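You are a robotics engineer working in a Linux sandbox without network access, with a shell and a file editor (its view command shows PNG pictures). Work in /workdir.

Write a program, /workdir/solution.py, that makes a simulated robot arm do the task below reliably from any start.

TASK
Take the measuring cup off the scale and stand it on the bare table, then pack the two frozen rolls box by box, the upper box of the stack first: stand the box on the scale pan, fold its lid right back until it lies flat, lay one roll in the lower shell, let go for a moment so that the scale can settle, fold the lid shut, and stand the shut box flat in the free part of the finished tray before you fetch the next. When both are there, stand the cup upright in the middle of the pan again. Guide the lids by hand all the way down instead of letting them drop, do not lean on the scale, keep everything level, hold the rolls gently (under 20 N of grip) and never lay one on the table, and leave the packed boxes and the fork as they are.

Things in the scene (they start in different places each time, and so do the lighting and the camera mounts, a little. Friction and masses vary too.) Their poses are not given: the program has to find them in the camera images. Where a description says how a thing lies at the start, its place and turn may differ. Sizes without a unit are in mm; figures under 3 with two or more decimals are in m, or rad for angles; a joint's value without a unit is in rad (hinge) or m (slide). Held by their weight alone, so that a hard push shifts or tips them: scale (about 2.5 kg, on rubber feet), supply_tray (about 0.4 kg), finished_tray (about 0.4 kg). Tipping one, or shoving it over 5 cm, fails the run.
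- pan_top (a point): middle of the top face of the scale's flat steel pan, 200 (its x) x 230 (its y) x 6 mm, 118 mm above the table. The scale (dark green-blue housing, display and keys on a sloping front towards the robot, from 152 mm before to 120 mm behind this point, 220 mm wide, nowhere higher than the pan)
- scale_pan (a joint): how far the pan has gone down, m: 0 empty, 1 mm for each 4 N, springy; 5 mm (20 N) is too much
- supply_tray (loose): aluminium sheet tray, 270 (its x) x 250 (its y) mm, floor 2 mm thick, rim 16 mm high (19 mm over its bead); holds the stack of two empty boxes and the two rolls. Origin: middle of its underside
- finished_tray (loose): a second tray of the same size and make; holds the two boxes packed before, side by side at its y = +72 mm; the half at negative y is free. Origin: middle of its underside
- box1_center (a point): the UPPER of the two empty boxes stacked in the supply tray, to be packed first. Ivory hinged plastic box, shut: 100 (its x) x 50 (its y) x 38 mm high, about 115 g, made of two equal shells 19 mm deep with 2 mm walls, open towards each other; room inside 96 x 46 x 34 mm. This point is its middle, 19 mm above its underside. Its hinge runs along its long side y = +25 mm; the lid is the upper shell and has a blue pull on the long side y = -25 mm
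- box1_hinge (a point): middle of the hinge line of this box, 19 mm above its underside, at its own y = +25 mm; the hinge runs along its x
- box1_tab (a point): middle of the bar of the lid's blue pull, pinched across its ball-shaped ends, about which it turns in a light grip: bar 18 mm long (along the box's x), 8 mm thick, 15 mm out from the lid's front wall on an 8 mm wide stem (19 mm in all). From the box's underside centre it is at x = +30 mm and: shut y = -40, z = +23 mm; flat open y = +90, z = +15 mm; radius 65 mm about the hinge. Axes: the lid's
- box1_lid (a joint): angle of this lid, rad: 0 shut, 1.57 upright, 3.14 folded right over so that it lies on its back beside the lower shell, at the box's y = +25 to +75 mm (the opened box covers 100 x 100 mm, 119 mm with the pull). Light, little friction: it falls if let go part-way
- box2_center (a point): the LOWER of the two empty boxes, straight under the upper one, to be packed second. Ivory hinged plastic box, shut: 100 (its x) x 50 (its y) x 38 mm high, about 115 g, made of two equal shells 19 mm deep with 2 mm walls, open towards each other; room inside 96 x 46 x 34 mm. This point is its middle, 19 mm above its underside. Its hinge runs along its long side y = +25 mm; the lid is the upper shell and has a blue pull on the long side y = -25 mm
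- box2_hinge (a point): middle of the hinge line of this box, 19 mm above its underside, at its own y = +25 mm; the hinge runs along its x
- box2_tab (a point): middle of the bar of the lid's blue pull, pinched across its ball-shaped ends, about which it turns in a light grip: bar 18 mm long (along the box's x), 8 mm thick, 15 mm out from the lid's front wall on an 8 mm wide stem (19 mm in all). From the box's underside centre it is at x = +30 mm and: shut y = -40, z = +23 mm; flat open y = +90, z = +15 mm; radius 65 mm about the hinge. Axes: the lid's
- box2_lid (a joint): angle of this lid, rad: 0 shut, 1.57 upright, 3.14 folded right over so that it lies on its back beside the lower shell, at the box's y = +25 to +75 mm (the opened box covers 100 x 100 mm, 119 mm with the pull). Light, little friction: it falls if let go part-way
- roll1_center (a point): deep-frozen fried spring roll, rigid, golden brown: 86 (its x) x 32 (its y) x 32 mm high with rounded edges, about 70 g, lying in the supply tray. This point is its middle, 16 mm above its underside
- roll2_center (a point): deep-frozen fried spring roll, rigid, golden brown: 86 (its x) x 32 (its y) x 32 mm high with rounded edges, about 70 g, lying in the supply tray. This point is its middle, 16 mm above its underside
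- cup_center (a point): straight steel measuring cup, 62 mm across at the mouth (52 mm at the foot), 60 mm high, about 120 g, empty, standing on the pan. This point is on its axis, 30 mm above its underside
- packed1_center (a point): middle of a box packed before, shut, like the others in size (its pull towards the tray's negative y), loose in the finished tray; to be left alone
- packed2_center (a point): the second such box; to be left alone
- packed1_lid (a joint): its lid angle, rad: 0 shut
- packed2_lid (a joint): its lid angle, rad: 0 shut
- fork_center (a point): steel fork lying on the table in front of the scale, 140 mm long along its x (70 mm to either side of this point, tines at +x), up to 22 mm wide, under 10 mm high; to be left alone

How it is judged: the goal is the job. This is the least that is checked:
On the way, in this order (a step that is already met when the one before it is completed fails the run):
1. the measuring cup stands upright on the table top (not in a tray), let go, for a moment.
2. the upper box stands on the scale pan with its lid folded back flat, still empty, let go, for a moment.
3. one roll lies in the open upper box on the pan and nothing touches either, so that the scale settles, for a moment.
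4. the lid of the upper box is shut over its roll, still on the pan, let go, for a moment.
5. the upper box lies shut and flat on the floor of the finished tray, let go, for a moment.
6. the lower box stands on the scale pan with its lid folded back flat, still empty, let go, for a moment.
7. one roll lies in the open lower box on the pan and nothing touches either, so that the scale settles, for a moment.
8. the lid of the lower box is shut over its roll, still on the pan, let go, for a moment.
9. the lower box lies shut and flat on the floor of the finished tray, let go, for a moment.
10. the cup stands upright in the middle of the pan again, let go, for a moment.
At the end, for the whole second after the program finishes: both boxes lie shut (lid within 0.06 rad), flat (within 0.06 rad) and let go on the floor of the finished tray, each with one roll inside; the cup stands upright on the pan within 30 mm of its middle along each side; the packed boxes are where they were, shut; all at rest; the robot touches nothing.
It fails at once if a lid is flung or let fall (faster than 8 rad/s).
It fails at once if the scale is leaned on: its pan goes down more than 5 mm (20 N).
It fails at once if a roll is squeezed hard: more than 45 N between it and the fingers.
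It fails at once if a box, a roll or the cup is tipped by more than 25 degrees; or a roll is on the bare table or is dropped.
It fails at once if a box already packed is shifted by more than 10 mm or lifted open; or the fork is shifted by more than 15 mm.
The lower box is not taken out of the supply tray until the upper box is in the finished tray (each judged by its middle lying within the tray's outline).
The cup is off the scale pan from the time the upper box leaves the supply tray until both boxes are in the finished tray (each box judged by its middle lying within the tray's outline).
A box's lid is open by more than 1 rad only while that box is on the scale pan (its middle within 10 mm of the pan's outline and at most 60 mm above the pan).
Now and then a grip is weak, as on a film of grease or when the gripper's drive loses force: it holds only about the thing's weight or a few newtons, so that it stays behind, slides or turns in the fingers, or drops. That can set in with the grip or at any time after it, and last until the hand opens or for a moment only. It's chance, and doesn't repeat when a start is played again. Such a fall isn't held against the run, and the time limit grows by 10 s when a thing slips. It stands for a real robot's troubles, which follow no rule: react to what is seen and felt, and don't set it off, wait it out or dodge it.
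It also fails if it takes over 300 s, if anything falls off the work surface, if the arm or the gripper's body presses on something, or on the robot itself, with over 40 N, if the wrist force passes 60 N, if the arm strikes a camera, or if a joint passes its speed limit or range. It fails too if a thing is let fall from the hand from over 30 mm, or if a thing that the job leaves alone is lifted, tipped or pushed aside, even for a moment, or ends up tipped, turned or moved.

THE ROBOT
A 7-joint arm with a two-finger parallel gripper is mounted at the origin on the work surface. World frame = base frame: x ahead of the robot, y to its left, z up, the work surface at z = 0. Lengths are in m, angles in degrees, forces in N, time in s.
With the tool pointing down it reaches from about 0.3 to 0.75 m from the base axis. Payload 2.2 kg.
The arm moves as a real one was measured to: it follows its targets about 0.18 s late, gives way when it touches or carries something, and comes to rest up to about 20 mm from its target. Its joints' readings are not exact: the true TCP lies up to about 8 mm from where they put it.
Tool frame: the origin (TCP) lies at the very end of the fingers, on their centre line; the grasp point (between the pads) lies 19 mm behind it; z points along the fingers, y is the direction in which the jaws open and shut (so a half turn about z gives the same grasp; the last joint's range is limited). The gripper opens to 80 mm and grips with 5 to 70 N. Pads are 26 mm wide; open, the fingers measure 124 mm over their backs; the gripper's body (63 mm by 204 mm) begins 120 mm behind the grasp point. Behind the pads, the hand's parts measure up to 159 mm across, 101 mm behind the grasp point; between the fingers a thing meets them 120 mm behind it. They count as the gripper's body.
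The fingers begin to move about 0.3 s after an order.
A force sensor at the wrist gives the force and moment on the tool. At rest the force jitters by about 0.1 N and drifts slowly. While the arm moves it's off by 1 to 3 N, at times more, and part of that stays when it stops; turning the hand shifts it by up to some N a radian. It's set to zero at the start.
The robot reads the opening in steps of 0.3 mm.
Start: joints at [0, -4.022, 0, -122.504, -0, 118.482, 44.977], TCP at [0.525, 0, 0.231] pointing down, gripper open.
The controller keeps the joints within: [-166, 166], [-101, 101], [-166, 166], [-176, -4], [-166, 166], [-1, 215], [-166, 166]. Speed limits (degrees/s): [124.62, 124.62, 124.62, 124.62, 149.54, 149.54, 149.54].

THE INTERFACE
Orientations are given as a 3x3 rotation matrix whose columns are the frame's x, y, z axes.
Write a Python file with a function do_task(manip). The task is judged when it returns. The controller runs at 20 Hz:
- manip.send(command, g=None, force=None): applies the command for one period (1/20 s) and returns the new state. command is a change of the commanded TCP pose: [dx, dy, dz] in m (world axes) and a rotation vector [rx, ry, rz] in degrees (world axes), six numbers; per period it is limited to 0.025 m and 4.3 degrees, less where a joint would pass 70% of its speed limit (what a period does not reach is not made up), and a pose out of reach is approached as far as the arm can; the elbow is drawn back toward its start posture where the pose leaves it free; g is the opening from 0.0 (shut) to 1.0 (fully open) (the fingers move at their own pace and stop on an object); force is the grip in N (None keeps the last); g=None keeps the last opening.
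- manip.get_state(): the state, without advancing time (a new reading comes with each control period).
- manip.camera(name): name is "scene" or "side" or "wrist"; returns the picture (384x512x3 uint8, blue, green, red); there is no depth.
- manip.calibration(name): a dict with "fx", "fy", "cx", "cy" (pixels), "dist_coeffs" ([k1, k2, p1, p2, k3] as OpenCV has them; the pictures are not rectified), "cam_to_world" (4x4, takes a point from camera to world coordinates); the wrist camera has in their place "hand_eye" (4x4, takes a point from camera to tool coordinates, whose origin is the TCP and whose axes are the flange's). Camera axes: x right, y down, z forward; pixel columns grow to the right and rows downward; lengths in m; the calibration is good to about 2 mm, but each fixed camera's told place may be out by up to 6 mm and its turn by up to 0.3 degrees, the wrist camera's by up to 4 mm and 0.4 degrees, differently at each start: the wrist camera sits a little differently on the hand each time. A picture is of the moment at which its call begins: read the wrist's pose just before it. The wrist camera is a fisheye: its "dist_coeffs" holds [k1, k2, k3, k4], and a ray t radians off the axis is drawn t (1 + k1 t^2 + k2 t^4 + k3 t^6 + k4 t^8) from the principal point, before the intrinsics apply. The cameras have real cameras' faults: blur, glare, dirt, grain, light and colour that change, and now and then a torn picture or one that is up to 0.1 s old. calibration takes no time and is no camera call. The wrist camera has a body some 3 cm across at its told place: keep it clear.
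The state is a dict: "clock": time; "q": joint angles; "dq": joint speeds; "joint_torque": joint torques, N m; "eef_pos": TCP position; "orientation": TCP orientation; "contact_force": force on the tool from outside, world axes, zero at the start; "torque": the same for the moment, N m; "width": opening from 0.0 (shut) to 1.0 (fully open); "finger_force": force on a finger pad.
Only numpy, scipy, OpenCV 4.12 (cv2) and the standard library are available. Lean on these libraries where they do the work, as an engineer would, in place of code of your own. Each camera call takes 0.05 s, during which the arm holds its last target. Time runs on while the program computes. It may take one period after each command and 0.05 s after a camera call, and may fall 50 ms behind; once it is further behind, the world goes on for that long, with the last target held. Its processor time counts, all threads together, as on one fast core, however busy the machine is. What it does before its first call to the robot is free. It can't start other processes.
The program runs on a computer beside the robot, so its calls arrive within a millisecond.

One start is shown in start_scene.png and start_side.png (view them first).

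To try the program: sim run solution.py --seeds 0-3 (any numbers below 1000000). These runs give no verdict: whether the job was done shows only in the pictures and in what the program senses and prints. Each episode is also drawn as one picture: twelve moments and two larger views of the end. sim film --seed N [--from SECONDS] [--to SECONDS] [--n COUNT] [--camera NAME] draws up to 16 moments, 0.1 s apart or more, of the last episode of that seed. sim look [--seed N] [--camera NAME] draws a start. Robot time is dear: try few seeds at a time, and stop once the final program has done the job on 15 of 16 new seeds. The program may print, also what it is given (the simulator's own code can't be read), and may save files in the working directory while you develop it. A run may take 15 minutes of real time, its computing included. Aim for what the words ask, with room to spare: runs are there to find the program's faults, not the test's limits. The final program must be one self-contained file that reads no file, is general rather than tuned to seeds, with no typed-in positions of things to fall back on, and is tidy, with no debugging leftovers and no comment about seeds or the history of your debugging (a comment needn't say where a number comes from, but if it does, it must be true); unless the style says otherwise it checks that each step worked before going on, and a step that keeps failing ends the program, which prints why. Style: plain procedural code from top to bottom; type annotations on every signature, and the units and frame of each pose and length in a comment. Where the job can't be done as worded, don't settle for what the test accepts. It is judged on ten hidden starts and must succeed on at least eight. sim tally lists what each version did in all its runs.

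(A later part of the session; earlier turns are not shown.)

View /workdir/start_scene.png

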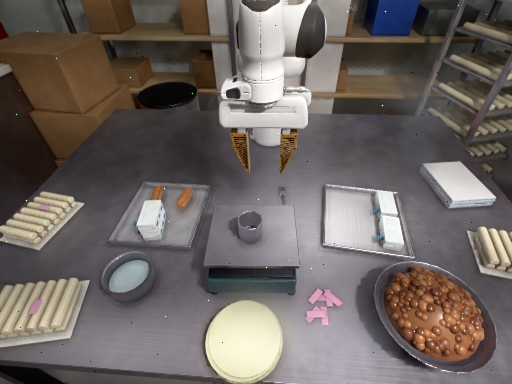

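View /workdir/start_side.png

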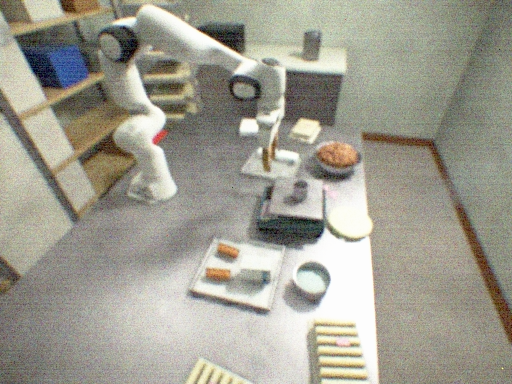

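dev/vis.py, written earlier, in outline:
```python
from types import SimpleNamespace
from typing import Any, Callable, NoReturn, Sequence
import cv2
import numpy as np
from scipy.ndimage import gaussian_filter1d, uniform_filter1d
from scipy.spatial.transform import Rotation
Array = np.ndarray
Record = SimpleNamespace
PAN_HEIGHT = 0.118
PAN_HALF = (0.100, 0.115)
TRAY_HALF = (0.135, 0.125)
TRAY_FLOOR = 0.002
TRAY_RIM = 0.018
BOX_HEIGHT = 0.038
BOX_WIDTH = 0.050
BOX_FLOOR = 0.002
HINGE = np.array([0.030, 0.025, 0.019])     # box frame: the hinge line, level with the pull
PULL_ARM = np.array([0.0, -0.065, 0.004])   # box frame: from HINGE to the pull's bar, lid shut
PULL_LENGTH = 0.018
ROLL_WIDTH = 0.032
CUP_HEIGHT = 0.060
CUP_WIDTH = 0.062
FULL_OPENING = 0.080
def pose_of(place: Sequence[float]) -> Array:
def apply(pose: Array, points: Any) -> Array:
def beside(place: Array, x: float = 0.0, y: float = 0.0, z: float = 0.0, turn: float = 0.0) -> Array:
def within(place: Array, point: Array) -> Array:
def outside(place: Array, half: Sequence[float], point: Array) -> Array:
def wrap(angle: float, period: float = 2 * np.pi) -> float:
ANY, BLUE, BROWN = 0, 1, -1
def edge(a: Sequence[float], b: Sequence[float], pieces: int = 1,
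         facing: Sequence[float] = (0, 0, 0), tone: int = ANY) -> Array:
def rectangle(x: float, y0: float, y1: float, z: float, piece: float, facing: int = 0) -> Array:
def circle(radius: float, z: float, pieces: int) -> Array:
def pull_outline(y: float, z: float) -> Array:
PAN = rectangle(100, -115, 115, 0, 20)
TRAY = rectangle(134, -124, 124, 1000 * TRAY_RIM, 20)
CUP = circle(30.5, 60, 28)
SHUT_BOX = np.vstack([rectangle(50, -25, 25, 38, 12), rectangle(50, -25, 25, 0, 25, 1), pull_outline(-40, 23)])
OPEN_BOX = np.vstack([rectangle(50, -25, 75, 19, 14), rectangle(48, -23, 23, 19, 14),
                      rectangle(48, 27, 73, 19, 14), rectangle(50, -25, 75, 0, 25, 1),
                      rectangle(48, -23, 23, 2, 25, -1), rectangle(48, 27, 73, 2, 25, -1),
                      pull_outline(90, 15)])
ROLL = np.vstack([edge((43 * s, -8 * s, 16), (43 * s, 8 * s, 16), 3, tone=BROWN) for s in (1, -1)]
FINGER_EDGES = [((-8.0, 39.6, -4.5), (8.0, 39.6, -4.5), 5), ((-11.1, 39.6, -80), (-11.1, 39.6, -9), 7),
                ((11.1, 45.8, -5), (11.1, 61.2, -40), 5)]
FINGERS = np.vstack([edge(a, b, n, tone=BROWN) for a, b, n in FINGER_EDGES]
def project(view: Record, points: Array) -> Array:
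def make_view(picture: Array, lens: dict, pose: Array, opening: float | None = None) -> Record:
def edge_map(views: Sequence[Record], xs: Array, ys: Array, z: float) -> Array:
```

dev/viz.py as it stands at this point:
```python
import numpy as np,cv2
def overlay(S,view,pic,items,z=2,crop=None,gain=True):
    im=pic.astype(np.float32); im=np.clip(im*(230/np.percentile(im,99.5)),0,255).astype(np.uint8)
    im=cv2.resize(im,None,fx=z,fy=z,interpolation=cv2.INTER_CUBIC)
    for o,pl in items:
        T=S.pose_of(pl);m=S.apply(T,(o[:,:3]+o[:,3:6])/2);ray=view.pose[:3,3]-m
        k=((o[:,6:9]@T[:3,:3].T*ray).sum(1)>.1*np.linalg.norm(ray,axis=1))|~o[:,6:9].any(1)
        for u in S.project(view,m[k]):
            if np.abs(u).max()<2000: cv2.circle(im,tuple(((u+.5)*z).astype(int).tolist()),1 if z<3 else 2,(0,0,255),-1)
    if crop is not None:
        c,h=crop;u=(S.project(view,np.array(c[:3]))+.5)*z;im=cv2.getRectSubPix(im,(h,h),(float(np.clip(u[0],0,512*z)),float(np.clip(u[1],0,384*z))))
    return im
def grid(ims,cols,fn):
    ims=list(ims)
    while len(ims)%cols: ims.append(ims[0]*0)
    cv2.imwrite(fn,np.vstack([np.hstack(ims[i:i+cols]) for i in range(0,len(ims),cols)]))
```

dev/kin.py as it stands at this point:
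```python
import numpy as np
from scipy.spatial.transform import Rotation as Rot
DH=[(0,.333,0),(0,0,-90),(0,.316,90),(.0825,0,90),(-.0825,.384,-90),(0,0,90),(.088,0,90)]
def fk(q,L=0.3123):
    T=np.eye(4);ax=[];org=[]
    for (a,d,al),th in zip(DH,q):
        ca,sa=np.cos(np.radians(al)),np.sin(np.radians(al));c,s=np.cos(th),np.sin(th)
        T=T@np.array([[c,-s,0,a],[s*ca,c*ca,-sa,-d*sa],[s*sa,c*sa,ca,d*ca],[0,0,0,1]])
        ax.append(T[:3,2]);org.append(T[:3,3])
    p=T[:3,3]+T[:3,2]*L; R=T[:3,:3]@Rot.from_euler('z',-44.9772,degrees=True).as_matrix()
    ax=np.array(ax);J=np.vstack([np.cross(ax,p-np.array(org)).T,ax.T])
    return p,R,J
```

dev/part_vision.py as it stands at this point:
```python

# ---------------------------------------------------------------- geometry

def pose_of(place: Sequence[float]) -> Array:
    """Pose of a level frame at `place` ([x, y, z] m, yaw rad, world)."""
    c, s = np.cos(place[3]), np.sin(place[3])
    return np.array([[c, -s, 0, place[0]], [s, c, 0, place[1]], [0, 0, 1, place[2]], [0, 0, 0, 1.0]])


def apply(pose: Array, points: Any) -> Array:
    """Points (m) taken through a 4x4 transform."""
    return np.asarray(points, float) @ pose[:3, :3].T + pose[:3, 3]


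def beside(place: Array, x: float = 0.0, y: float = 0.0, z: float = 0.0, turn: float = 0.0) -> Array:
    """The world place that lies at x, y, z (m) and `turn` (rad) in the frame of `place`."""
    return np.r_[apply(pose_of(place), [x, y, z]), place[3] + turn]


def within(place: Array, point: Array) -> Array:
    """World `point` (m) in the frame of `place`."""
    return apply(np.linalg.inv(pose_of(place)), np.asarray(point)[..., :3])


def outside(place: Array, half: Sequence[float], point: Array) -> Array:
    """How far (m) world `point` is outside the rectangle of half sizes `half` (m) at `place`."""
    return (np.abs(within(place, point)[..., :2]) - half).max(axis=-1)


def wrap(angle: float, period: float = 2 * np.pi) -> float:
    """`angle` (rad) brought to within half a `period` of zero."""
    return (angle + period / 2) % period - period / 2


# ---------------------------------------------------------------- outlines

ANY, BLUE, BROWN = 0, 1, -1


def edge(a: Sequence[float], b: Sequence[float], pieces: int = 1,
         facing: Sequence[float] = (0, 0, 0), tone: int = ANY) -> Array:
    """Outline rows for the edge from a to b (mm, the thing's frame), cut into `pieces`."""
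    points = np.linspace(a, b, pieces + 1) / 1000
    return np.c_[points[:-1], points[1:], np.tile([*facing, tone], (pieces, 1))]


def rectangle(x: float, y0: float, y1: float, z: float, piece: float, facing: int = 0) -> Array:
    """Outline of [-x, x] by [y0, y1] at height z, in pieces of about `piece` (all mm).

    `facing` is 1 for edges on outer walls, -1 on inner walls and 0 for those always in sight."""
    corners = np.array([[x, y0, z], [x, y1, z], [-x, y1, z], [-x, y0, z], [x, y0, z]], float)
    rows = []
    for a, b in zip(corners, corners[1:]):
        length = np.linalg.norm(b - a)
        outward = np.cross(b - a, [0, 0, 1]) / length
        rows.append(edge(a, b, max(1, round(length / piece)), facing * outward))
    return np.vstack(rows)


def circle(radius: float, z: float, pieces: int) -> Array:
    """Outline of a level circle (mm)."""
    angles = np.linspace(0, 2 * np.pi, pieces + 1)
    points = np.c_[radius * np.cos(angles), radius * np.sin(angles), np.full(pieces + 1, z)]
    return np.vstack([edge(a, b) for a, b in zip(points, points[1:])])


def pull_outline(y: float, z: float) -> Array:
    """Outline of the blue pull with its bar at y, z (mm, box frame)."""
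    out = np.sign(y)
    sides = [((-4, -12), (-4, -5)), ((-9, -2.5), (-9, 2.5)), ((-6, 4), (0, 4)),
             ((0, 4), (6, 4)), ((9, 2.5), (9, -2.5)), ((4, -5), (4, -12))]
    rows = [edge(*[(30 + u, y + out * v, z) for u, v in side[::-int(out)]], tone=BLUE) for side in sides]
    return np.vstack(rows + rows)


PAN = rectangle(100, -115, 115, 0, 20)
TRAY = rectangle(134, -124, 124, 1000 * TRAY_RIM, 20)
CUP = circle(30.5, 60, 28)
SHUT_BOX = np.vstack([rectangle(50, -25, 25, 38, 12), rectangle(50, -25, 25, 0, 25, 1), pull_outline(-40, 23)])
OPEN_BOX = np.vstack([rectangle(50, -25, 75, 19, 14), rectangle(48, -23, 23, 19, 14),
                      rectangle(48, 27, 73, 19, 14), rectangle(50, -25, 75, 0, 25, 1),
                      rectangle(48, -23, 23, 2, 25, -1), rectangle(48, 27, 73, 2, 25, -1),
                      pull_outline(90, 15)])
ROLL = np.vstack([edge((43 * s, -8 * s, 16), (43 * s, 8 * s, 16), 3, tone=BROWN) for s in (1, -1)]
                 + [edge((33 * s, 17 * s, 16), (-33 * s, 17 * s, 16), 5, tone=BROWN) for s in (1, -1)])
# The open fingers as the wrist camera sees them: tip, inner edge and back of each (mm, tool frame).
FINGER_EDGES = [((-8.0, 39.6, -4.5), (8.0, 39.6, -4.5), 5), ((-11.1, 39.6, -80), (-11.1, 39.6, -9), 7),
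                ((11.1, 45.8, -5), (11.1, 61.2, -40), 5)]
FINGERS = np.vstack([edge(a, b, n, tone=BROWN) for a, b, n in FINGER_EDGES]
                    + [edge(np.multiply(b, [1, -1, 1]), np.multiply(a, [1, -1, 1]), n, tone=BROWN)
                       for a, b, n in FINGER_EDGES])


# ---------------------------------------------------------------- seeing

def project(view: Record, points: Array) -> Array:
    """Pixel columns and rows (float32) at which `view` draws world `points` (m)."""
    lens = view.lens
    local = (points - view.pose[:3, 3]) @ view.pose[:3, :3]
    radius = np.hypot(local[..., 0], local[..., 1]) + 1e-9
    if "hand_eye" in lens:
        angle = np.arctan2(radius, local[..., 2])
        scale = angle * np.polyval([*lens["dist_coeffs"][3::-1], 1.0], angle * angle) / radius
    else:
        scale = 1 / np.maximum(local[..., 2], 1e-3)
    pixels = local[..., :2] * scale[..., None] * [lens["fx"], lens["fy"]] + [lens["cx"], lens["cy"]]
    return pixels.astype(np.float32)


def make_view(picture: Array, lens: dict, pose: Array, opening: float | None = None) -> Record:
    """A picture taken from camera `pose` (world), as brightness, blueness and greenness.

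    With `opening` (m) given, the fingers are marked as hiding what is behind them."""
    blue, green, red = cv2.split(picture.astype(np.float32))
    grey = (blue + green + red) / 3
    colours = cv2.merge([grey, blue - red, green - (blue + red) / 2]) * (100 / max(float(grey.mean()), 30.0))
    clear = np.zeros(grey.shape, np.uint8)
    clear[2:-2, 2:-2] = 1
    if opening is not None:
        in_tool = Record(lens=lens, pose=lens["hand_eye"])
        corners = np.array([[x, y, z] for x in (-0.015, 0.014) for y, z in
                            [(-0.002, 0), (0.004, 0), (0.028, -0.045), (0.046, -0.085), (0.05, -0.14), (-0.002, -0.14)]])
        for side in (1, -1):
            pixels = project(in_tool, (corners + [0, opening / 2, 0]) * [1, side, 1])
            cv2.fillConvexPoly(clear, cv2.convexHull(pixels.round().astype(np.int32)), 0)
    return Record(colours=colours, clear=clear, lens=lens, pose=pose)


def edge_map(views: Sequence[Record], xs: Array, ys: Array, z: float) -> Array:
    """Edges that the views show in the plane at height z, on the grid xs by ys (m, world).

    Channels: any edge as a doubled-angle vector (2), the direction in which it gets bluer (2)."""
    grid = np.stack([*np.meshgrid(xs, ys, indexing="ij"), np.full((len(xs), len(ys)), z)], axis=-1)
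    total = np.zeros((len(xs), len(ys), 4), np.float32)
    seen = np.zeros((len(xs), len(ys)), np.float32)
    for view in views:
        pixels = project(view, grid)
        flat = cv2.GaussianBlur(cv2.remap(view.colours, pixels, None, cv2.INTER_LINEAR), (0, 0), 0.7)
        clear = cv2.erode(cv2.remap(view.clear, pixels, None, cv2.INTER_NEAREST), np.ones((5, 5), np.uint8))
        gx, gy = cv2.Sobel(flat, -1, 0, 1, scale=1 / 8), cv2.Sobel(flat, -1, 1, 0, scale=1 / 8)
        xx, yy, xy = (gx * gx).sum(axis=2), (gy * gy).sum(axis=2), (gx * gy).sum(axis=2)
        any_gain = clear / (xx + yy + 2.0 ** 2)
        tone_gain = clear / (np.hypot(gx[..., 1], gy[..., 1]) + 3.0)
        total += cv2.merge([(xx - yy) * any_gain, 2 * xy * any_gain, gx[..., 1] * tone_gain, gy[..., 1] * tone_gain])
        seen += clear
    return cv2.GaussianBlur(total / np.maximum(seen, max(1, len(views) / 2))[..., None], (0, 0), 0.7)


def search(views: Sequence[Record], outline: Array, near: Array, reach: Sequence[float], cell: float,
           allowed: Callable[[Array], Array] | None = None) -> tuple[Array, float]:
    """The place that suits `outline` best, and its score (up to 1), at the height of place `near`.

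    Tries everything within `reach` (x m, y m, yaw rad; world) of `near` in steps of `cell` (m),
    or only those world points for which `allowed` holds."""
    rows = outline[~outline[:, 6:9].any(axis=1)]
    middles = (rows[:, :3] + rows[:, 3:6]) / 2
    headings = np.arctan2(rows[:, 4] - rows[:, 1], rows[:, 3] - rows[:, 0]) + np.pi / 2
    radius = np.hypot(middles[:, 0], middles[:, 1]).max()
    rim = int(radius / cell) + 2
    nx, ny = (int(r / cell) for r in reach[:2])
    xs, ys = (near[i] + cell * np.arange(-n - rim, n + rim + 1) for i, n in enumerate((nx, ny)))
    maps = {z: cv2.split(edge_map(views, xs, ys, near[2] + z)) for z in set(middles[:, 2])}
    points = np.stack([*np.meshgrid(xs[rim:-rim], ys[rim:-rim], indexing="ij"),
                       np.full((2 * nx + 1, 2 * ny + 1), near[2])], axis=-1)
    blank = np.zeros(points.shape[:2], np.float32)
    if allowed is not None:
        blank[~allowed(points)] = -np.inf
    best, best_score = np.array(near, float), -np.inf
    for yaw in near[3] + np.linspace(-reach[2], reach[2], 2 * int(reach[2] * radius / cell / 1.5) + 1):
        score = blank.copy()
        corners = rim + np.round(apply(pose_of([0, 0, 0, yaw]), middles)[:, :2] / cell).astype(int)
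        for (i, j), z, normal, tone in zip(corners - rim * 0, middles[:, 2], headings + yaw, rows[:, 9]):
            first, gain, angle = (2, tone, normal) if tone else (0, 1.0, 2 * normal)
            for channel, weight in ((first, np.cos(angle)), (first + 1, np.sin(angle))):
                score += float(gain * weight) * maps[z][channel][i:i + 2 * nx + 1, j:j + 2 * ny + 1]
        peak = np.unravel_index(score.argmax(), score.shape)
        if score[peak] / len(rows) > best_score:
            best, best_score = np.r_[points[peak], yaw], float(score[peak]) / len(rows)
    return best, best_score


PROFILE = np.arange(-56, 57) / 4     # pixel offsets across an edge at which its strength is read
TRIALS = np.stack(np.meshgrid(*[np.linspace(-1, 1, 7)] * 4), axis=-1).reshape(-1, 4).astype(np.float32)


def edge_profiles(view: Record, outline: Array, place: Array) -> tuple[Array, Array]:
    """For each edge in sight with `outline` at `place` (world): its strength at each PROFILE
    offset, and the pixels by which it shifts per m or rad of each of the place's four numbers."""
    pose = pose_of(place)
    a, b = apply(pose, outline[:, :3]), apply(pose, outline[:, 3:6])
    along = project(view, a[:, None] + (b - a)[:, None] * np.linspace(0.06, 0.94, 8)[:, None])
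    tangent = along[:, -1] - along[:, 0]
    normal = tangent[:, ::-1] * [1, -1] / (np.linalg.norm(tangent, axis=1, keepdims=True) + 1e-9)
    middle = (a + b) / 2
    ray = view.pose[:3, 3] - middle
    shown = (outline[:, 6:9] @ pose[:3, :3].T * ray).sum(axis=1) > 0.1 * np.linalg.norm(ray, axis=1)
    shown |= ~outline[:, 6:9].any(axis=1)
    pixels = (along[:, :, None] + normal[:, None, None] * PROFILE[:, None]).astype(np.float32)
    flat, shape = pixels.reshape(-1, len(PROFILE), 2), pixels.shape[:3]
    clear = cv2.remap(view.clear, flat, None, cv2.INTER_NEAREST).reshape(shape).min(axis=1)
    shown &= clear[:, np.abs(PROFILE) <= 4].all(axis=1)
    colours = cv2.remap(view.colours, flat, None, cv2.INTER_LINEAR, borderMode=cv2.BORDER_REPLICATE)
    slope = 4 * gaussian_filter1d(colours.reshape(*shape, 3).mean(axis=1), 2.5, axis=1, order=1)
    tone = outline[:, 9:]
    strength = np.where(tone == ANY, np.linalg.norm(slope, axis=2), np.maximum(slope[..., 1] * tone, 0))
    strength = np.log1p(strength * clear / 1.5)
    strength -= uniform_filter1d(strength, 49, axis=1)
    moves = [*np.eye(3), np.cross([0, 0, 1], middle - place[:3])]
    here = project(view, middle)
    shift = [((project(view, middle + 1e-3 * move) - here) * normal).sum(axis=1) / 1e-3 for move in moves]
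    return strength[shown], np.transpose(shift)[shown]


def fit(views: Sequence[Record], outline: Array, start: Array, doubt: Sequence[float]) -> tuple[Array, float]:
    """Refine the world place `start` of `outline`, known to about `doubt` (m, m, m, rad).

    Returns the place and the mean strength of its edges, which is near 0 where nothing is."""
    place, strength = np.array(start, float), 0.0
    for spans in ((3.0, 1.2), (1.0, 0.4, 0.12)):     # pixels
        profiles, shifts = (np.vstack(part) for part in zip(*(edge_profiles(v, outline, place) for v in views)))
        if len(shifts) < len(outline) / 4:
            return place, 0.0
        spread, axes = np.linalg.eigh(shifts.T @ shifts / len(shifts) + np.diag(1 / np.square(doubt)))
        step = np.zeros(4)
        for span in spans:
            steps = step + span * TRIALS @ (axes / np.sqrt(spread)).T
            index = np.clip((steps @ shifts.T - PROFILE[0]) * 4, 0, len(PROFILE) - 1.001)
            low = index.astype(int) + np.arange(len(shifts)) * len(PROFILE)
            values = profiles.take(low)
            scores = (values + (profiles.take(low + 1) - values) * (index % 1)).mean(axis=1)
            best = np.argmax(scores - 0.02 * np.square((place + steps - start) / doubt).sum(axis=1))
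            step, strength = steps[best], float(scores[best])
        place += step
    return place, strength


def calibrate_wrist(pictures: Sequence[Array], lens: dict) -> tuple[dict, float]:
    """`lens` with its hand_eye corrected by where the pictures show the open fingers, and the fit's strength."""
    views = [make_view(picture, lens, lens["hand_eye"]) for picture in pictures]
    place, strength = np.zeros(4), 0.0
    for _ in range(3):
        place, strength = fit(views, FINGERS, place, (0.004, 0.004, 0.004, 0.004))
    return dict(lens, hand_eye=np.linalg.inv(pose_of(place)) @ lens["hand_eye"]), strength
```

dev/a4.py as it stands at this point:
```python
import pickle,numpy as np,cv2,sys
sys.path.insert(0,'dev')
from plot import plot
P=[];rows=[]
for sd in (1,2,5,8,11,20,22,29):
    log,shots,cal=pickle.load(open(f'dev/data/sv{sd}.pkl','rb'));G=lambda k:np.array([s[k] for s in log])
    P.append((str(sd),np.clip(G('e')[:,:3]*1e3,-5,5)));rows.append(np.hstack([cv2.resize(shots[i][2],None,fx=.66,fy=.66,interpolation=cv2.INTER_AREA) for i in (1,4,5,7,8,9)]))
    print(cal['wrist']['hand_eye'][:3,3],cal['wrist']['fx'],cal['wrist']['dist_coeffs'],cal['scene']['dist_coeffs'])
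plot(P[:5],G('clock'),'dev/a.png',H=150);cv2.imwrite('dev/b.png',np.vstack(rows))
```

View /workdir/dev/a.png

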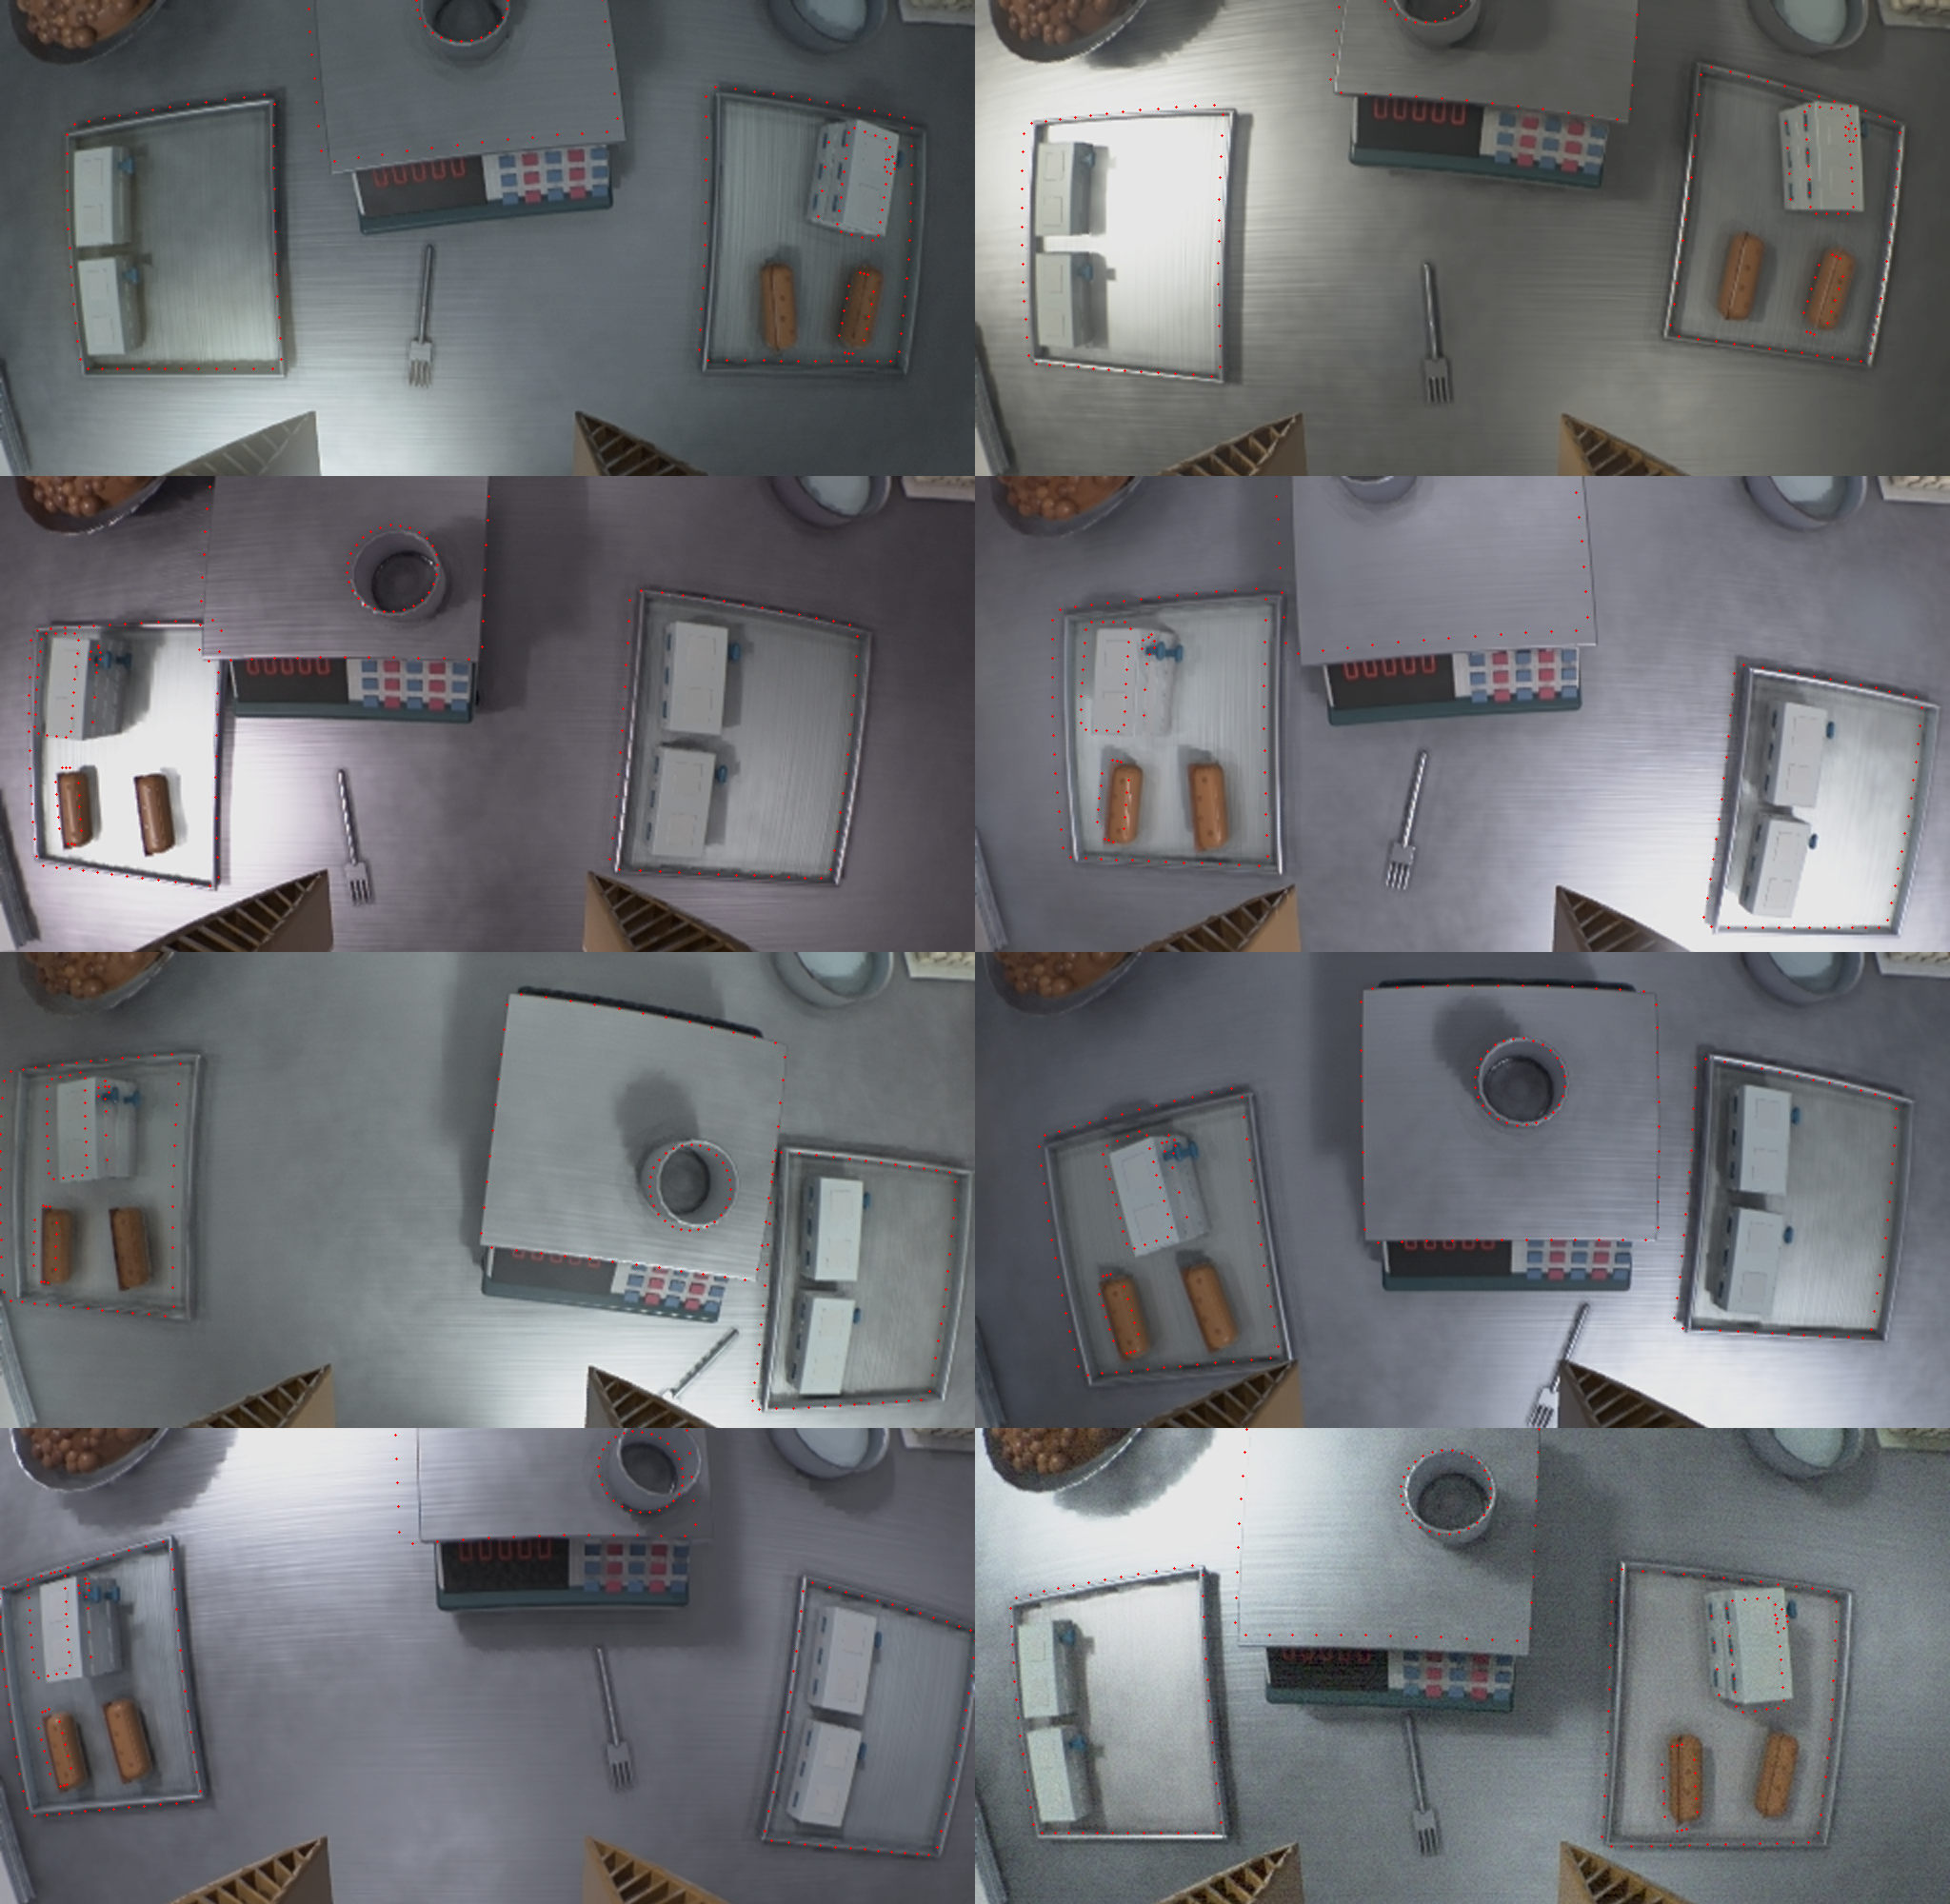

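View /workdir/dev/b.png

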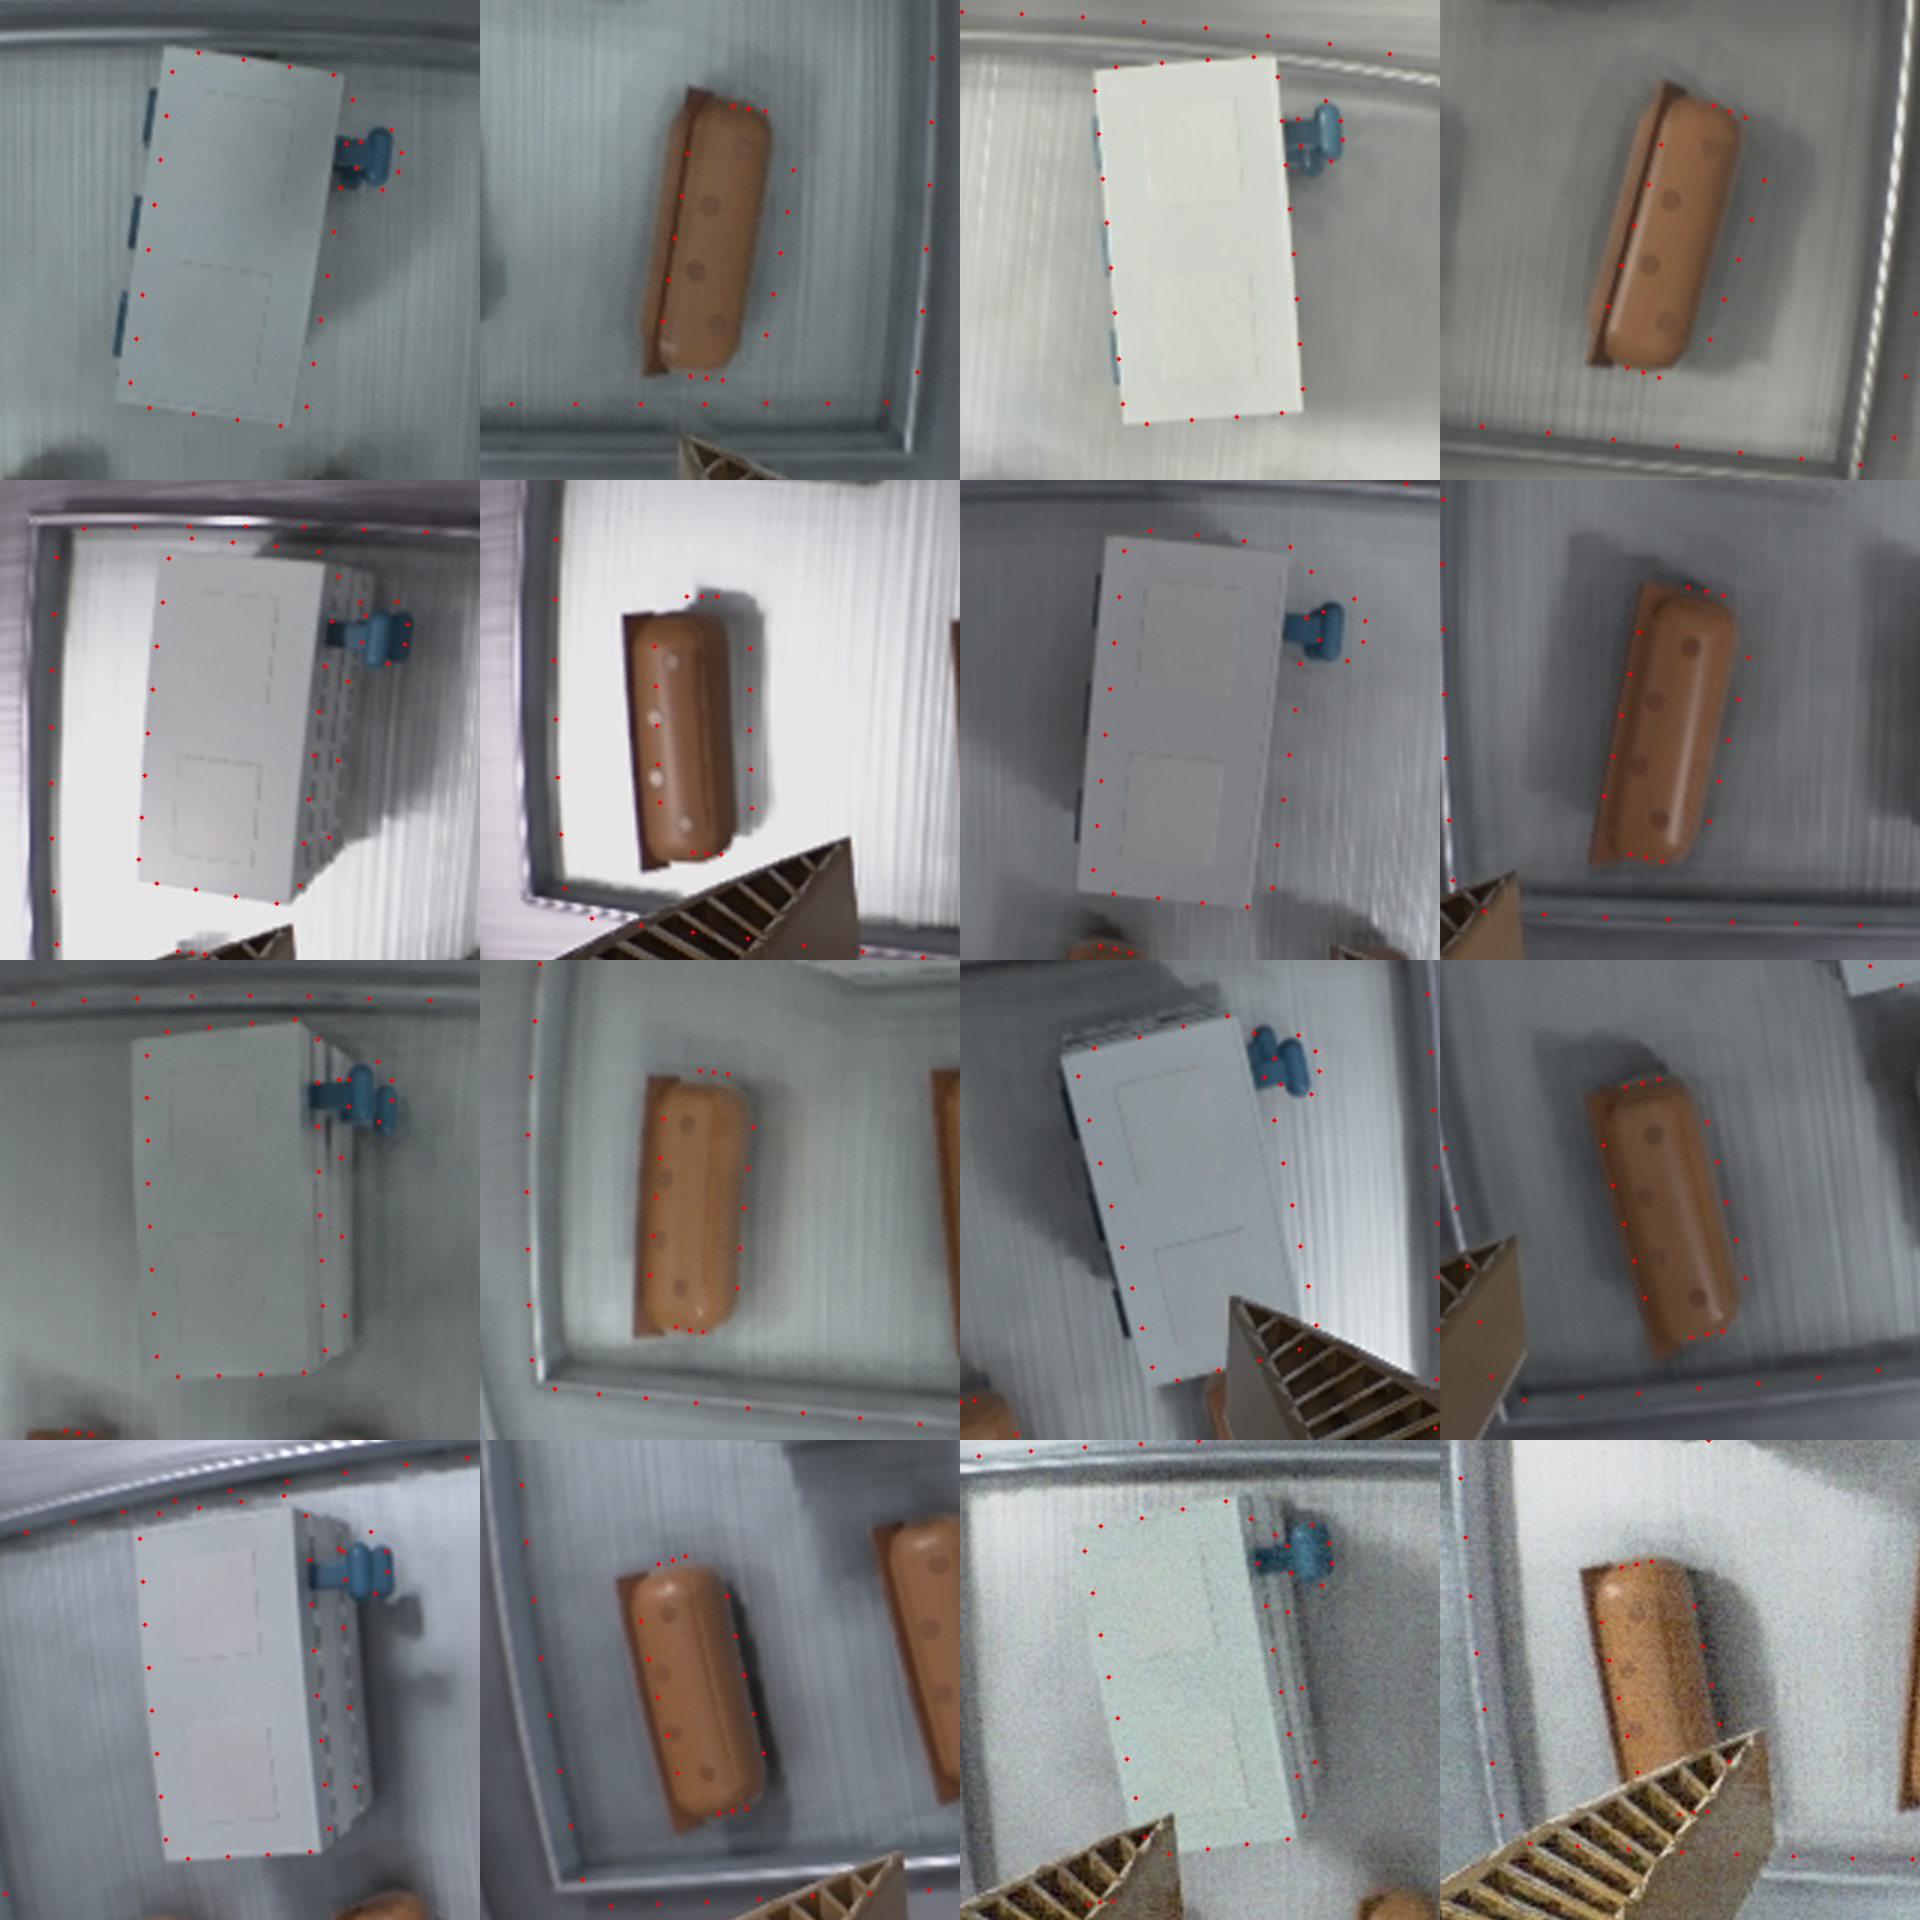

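```bash
cd /workdir; python3 - <<'E'
s=open('dev/part_vision.py').read()
a=s.index('FINGER_EDGES =');b=s.index('\n\n\n# ---------------------------------------------------------------- seeing')
s=s[:a]+'''FINGER_EDGES = [((-8.0, 39.6, -4.5), (8.0, 39.6, -4.5), 5), ((-11.1, 39.6, -80), (-11.1, 39.6, -9), 7),
                ((11.1, 45.8, -5), (11.1, 61.2, -40), 5)]
FINGERS = np.vstack([edge(b, a, n, tone=BROWN) for a, b, n in FINGER_EDGES]
                    + [edge(np.multiply(a, [1, -1, 1]), np.multiply(b, [1, -1, 1]), n, tone=BROWN)
                       for a, b, n in FINGER_EDGES])'''+s[b:]
s=s.replace("corners - rim * 0","corners")
open('dev/part_vision.py','w').write(s)
E
cat dev/part_head.py dev/part_vision.py > dev/vis.py
cat > dev/ba.py <<'E'
import pickle,numpy as np,cv2,sys,time
sys.path.insert(0,'dev')
import vis as S
from viz import *
from kin import fk
from scipy.optimize import least_squares
from scipy.spatial.transform import Rotation as Rot
np.set_printoptions(precision=2,suppress=True,linewidth=170)
def tp(s,dq=0):
    T=np.eye(4);p,R,_=fk(np.radians(s['q']+dq));T[:3,:3]=R;T[:3,3]=p;return T
def points(view,o,pl):
    T=S.pose_of(pl);out=[]
    for row in o:
        st,sh=S.edge_profiles(view,row[None],pl)
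        if len(st):
            k=np.abs(S.PROFILE)<=2;j=st[0][k].argmax()
            if st[0][k][j]>.3 and 0<j<k.sum()-1:
                a,b=S.project(view,S.apply(T,[row[:3],row[3:6]]));t=b-a;n=np.array([t[1],-t[0]])/np.linalg.norm(t);m=(row[:3]+row[3:6])/2
                out.append(np.r_[m,S.project(view,S.apply(T,m))+n*S.PROFILE[k][j],n])
    return np.array(out)
for sd in (1,2,5,8,11,20,22,29):
    log,shots,cal=pickle.load(open(f'dev/data/sv{sd}.pkl','rb'))
    lens,st=S.calibrate_wrist([shots[i][2] for i in (0,1,4,7)],cal['wrist']);print(sd,'cal',(lens['hand_eye']-cal['wrist']['hand_eye'])[:3,3]*1e3,round(st,2))
    V=[S.make_view(p,lens,tp(s)@lens['hand_eye'],.08) if n=='wrist' else S.make_view(p,cal[n],cal[n]['cam_to_world']) for n,s,p in shots]
    W=[V[i] for i in (0,1,2,4,7)]
    pan,sc=S.search(W,S.PAN,np.array([.58,0,.118,0]),(.14,.18,.4),.003);cup,sc=S.search(W,S.CUP,pan,(.1,.11,0),.002)
    objs=[(S.PAN,pan,(0,1,4,7)),(S.CUP,cup,(0,1))];res=[]
    for sg,i in ((-1,4),(1,7)):
        tr,sc=S.search([V[1],V[2],V[i]],S.TRAY,np.array([.48,.34*sg,0,0]),(.14,.14,.4),.003)
        r,rs=S.search([V[i]],S.ROLL,S.beside(tr,z=.002),(.13,.13,.7),.003);res.append((rs,i,tr,r))
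    res.sort(key=lambda x:-x[0]);rs,i,tr,r=res[0]
    b,sc=S.search([V[i+1]],S.SHUT_BOX,S.beside(tr,z=.04),(.11,.11,.7),.002);objs+=[(S.SHUT_BOX,b,(1,i,i+1))]
    rs,i,tr,r=res[1]
    for x in (-.057,.057):
        b,sc=S.search([V[i]],S.SHUT_BOX,S.beside(tr,x,.072,.002),(.02,.02,.2),.002);objs+=[(S.SHUT_BOX,b,(1,i,i+1,i+2))]
    obs=[]
    for k,(o,pl,vs) in enumerate(objs):
        for i in vs:
            p,sc=S.search([V[i]],o,pl,(.012,.016,0 if o is S.CUP else .06),.0015)
            p,st=S.fit([V[i]],o,p,(.003,.003,.003,1e-4 if o is S.CUP else .03))
            if st>.6:
                if o is S.CUP:p[3]=pl[3]
                P=points(V[i],o,p)
                if len(P)>10:obs.append((k,i,P))
    for mode in ('none','joint','cam'):
        def f(x):
            dq=x[:7]*(mode=='joint');E=np.eye(4);E[:3,:3]=Rot.from_rotvec(x[7:10]*(mode=='cam'),degrees=True).as_matrix();r=[x[:10]/1.]
            C={i:S.Record(lens=lens,pose=tp(shots[i][1],dq)@E@lens['hand_eye']) for i in (0,1,4,5,6,7,8,9)}
            for k,i,P in obs:
                v=C[i];pl=objs[k][1]+x[10+4*k:14+4*k]*[1e-3,1e-3,1e-3,.01];X=(S.apply(S.pose_of(pl),P[:,:3])-v.pose[:3,3])@v.pose[:3,:3];rr=np.hypot(X[:,0],X[:,1]);t=np.arctan2(rr,X[:,2]);u=X[:,:2]*(t*(1-.012*t*t)/rr)[:,None]*[lens['fx'],lens['fy']]+[lens['cx'],lens['cy']]
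                r.append(((u-P[:,3:5])*P[:,5:]).sum(1)/.5)
            return np.concatenate(r+[x[10:]/30])
        r=least_squares(f,np.zeros(10+4*len(objs)),loss='soft_l1');print('  ',mode,len(obs),'med px %.2f'%(np.median(np.abs(r.fun[10:]))*.5),r.x[:7] if mode=='joint' else r.x[7:10],'dz',r.x[12::4])
E
OMP_NUM_THREADS=1 python3 dev/ba.py
```

```text
1 cal [ 0.84  1.85 -1.52] 0.79
   none 16 med px 1.64 [0. 0. 0.] dz [ -2.11 -20.88  15.32  -7.8  -20.14]
   joint 16 med px 0.21 [-0.27  0.09  0.29  0.31  1.14 -0.12  0.34] dz [ -1.32 -17.44   1.67   0.92   1.55]
   cam 16 med px 0.36 [ 1.69 -0.27  1.2 ] dz [ -2.84 -17.71  -2.15   1.89   3.08]
2 cal [ 2.17 -1.92 -3.83] 0.78
   none 16 med px 1.62 [0. 0. 0.] dz [ -2.16 -12.06  18.41  -4.46  -3.85]
   joint 16 med px 0.24 [-0.42  0.57  0.25  0.54  1.27 -0.22  0.34] dz [ -3.95 -15.4    0.69  -0.72  -1.21]
   cam 16 med px 0.48 [ 2.   -0.2   1.16] dz [ -3.79 -12.97  -1.41   4.96   4.88]
5 cal [-3.42 -2.14 -4.98] 0.93
   none 14 med px 1.05 [0. 0. 0.] dz [ -3.61  14.63 -21.61  12.61  12.79]
   joint 14 med px 0.19 [-0.75  0.27  0.8   0.32  1.34 -0.17  0.04] dz [-1.13  4.55 -0.41  1.89  2.08]
   cam 14 med px 0.38 [ 1.83 -0.27  1.07] dz [2.14 7.19 5.03 3.88 4.27]
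8 cal [ 0.47 -0.22 -1.15] 0.83
   none 15 med px 1.58 [0. 0. 0.] dz [  2.64 -11.15 -16.3   15.13   9.29]
   joint 15 med px 0.22 [-0.43  0.1   0.45  0.28  1.34 -0.13  0.15] dz [-0.41 -6.46  0.77  1.4   1.73]
   cam 15 med px 0.42 [1.9  0.24 1.33] dz [ 0.75 -5.    2.29 -1.26  0.62]
11 cal [ 2.73 -2.64 -4.86] 0.71
   none 17 med px 1.74 [0. 0. 0.] dz [  4.52  -2.28 -23.86  11.43  10.99]
   joint 17 med px 0.25 [-0.33  0.19 -0.09  0.46  1.22 -0.2   0.38] dz [1.59 5.25 1.45 3.26 4.08]
   cam 17 med px 0.44 [1.99 0.17 1.46] dz [-1.47 -0.96  4.14 -0.24  2.05]
20 cal [-0.71 -1.31 -0.27] 0.93
   none 17 med px 1.12 [0. 0. 0.] dz [  0.12  -5.96 -10.67  13.    14.79]
   joint 17 med px 0.28 [-0.39  0.05  0.28  0.29  1.04 -0.01  0.4 ] dz [-0.8   3.16 -0.16  1.88  1.49]
   cam 17 med px 0.39 [1.68 0.23 1.38] dz [-2.01  0.29  2.01  0.27  0.12]
22 cal [ 0.57 -1.55 -4.34] 0.96
   none 15 med px 1.44 [0. 0. 0.] dz [ -3.54  -8.2  -23.06  14.74   8.53]
   joint 15 med px 0.20 [-0.18  0.23  0.18  0.37  1.13 -0.33  0.43] dz [ 0.35 -0.45  0.48  2.68  2.6 ]
   cam 15 med px 0.42 [1.72 0.07 1.38] dz [0.3  9.53 4.39 0.47 1.66]
29 cal [ 1.52 -1.41 -1.02] 0.95
   none 16 med px 1.44 [0. 0. 0.] dz [  1.1   12.56  13.74 -25.27  -0.28]
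   joint 16 med px 0.24 [-0.33  0.22  0.18  0.44  1.08 -0.25  0.67] dz [0.63 6.99 1.84 1.42 2.8 ]
   cam 16 med px 0.44 [ 1.66 -0.5   1.5 ] dz [-0.32  3.55  0.29  5.51  4.55]
```

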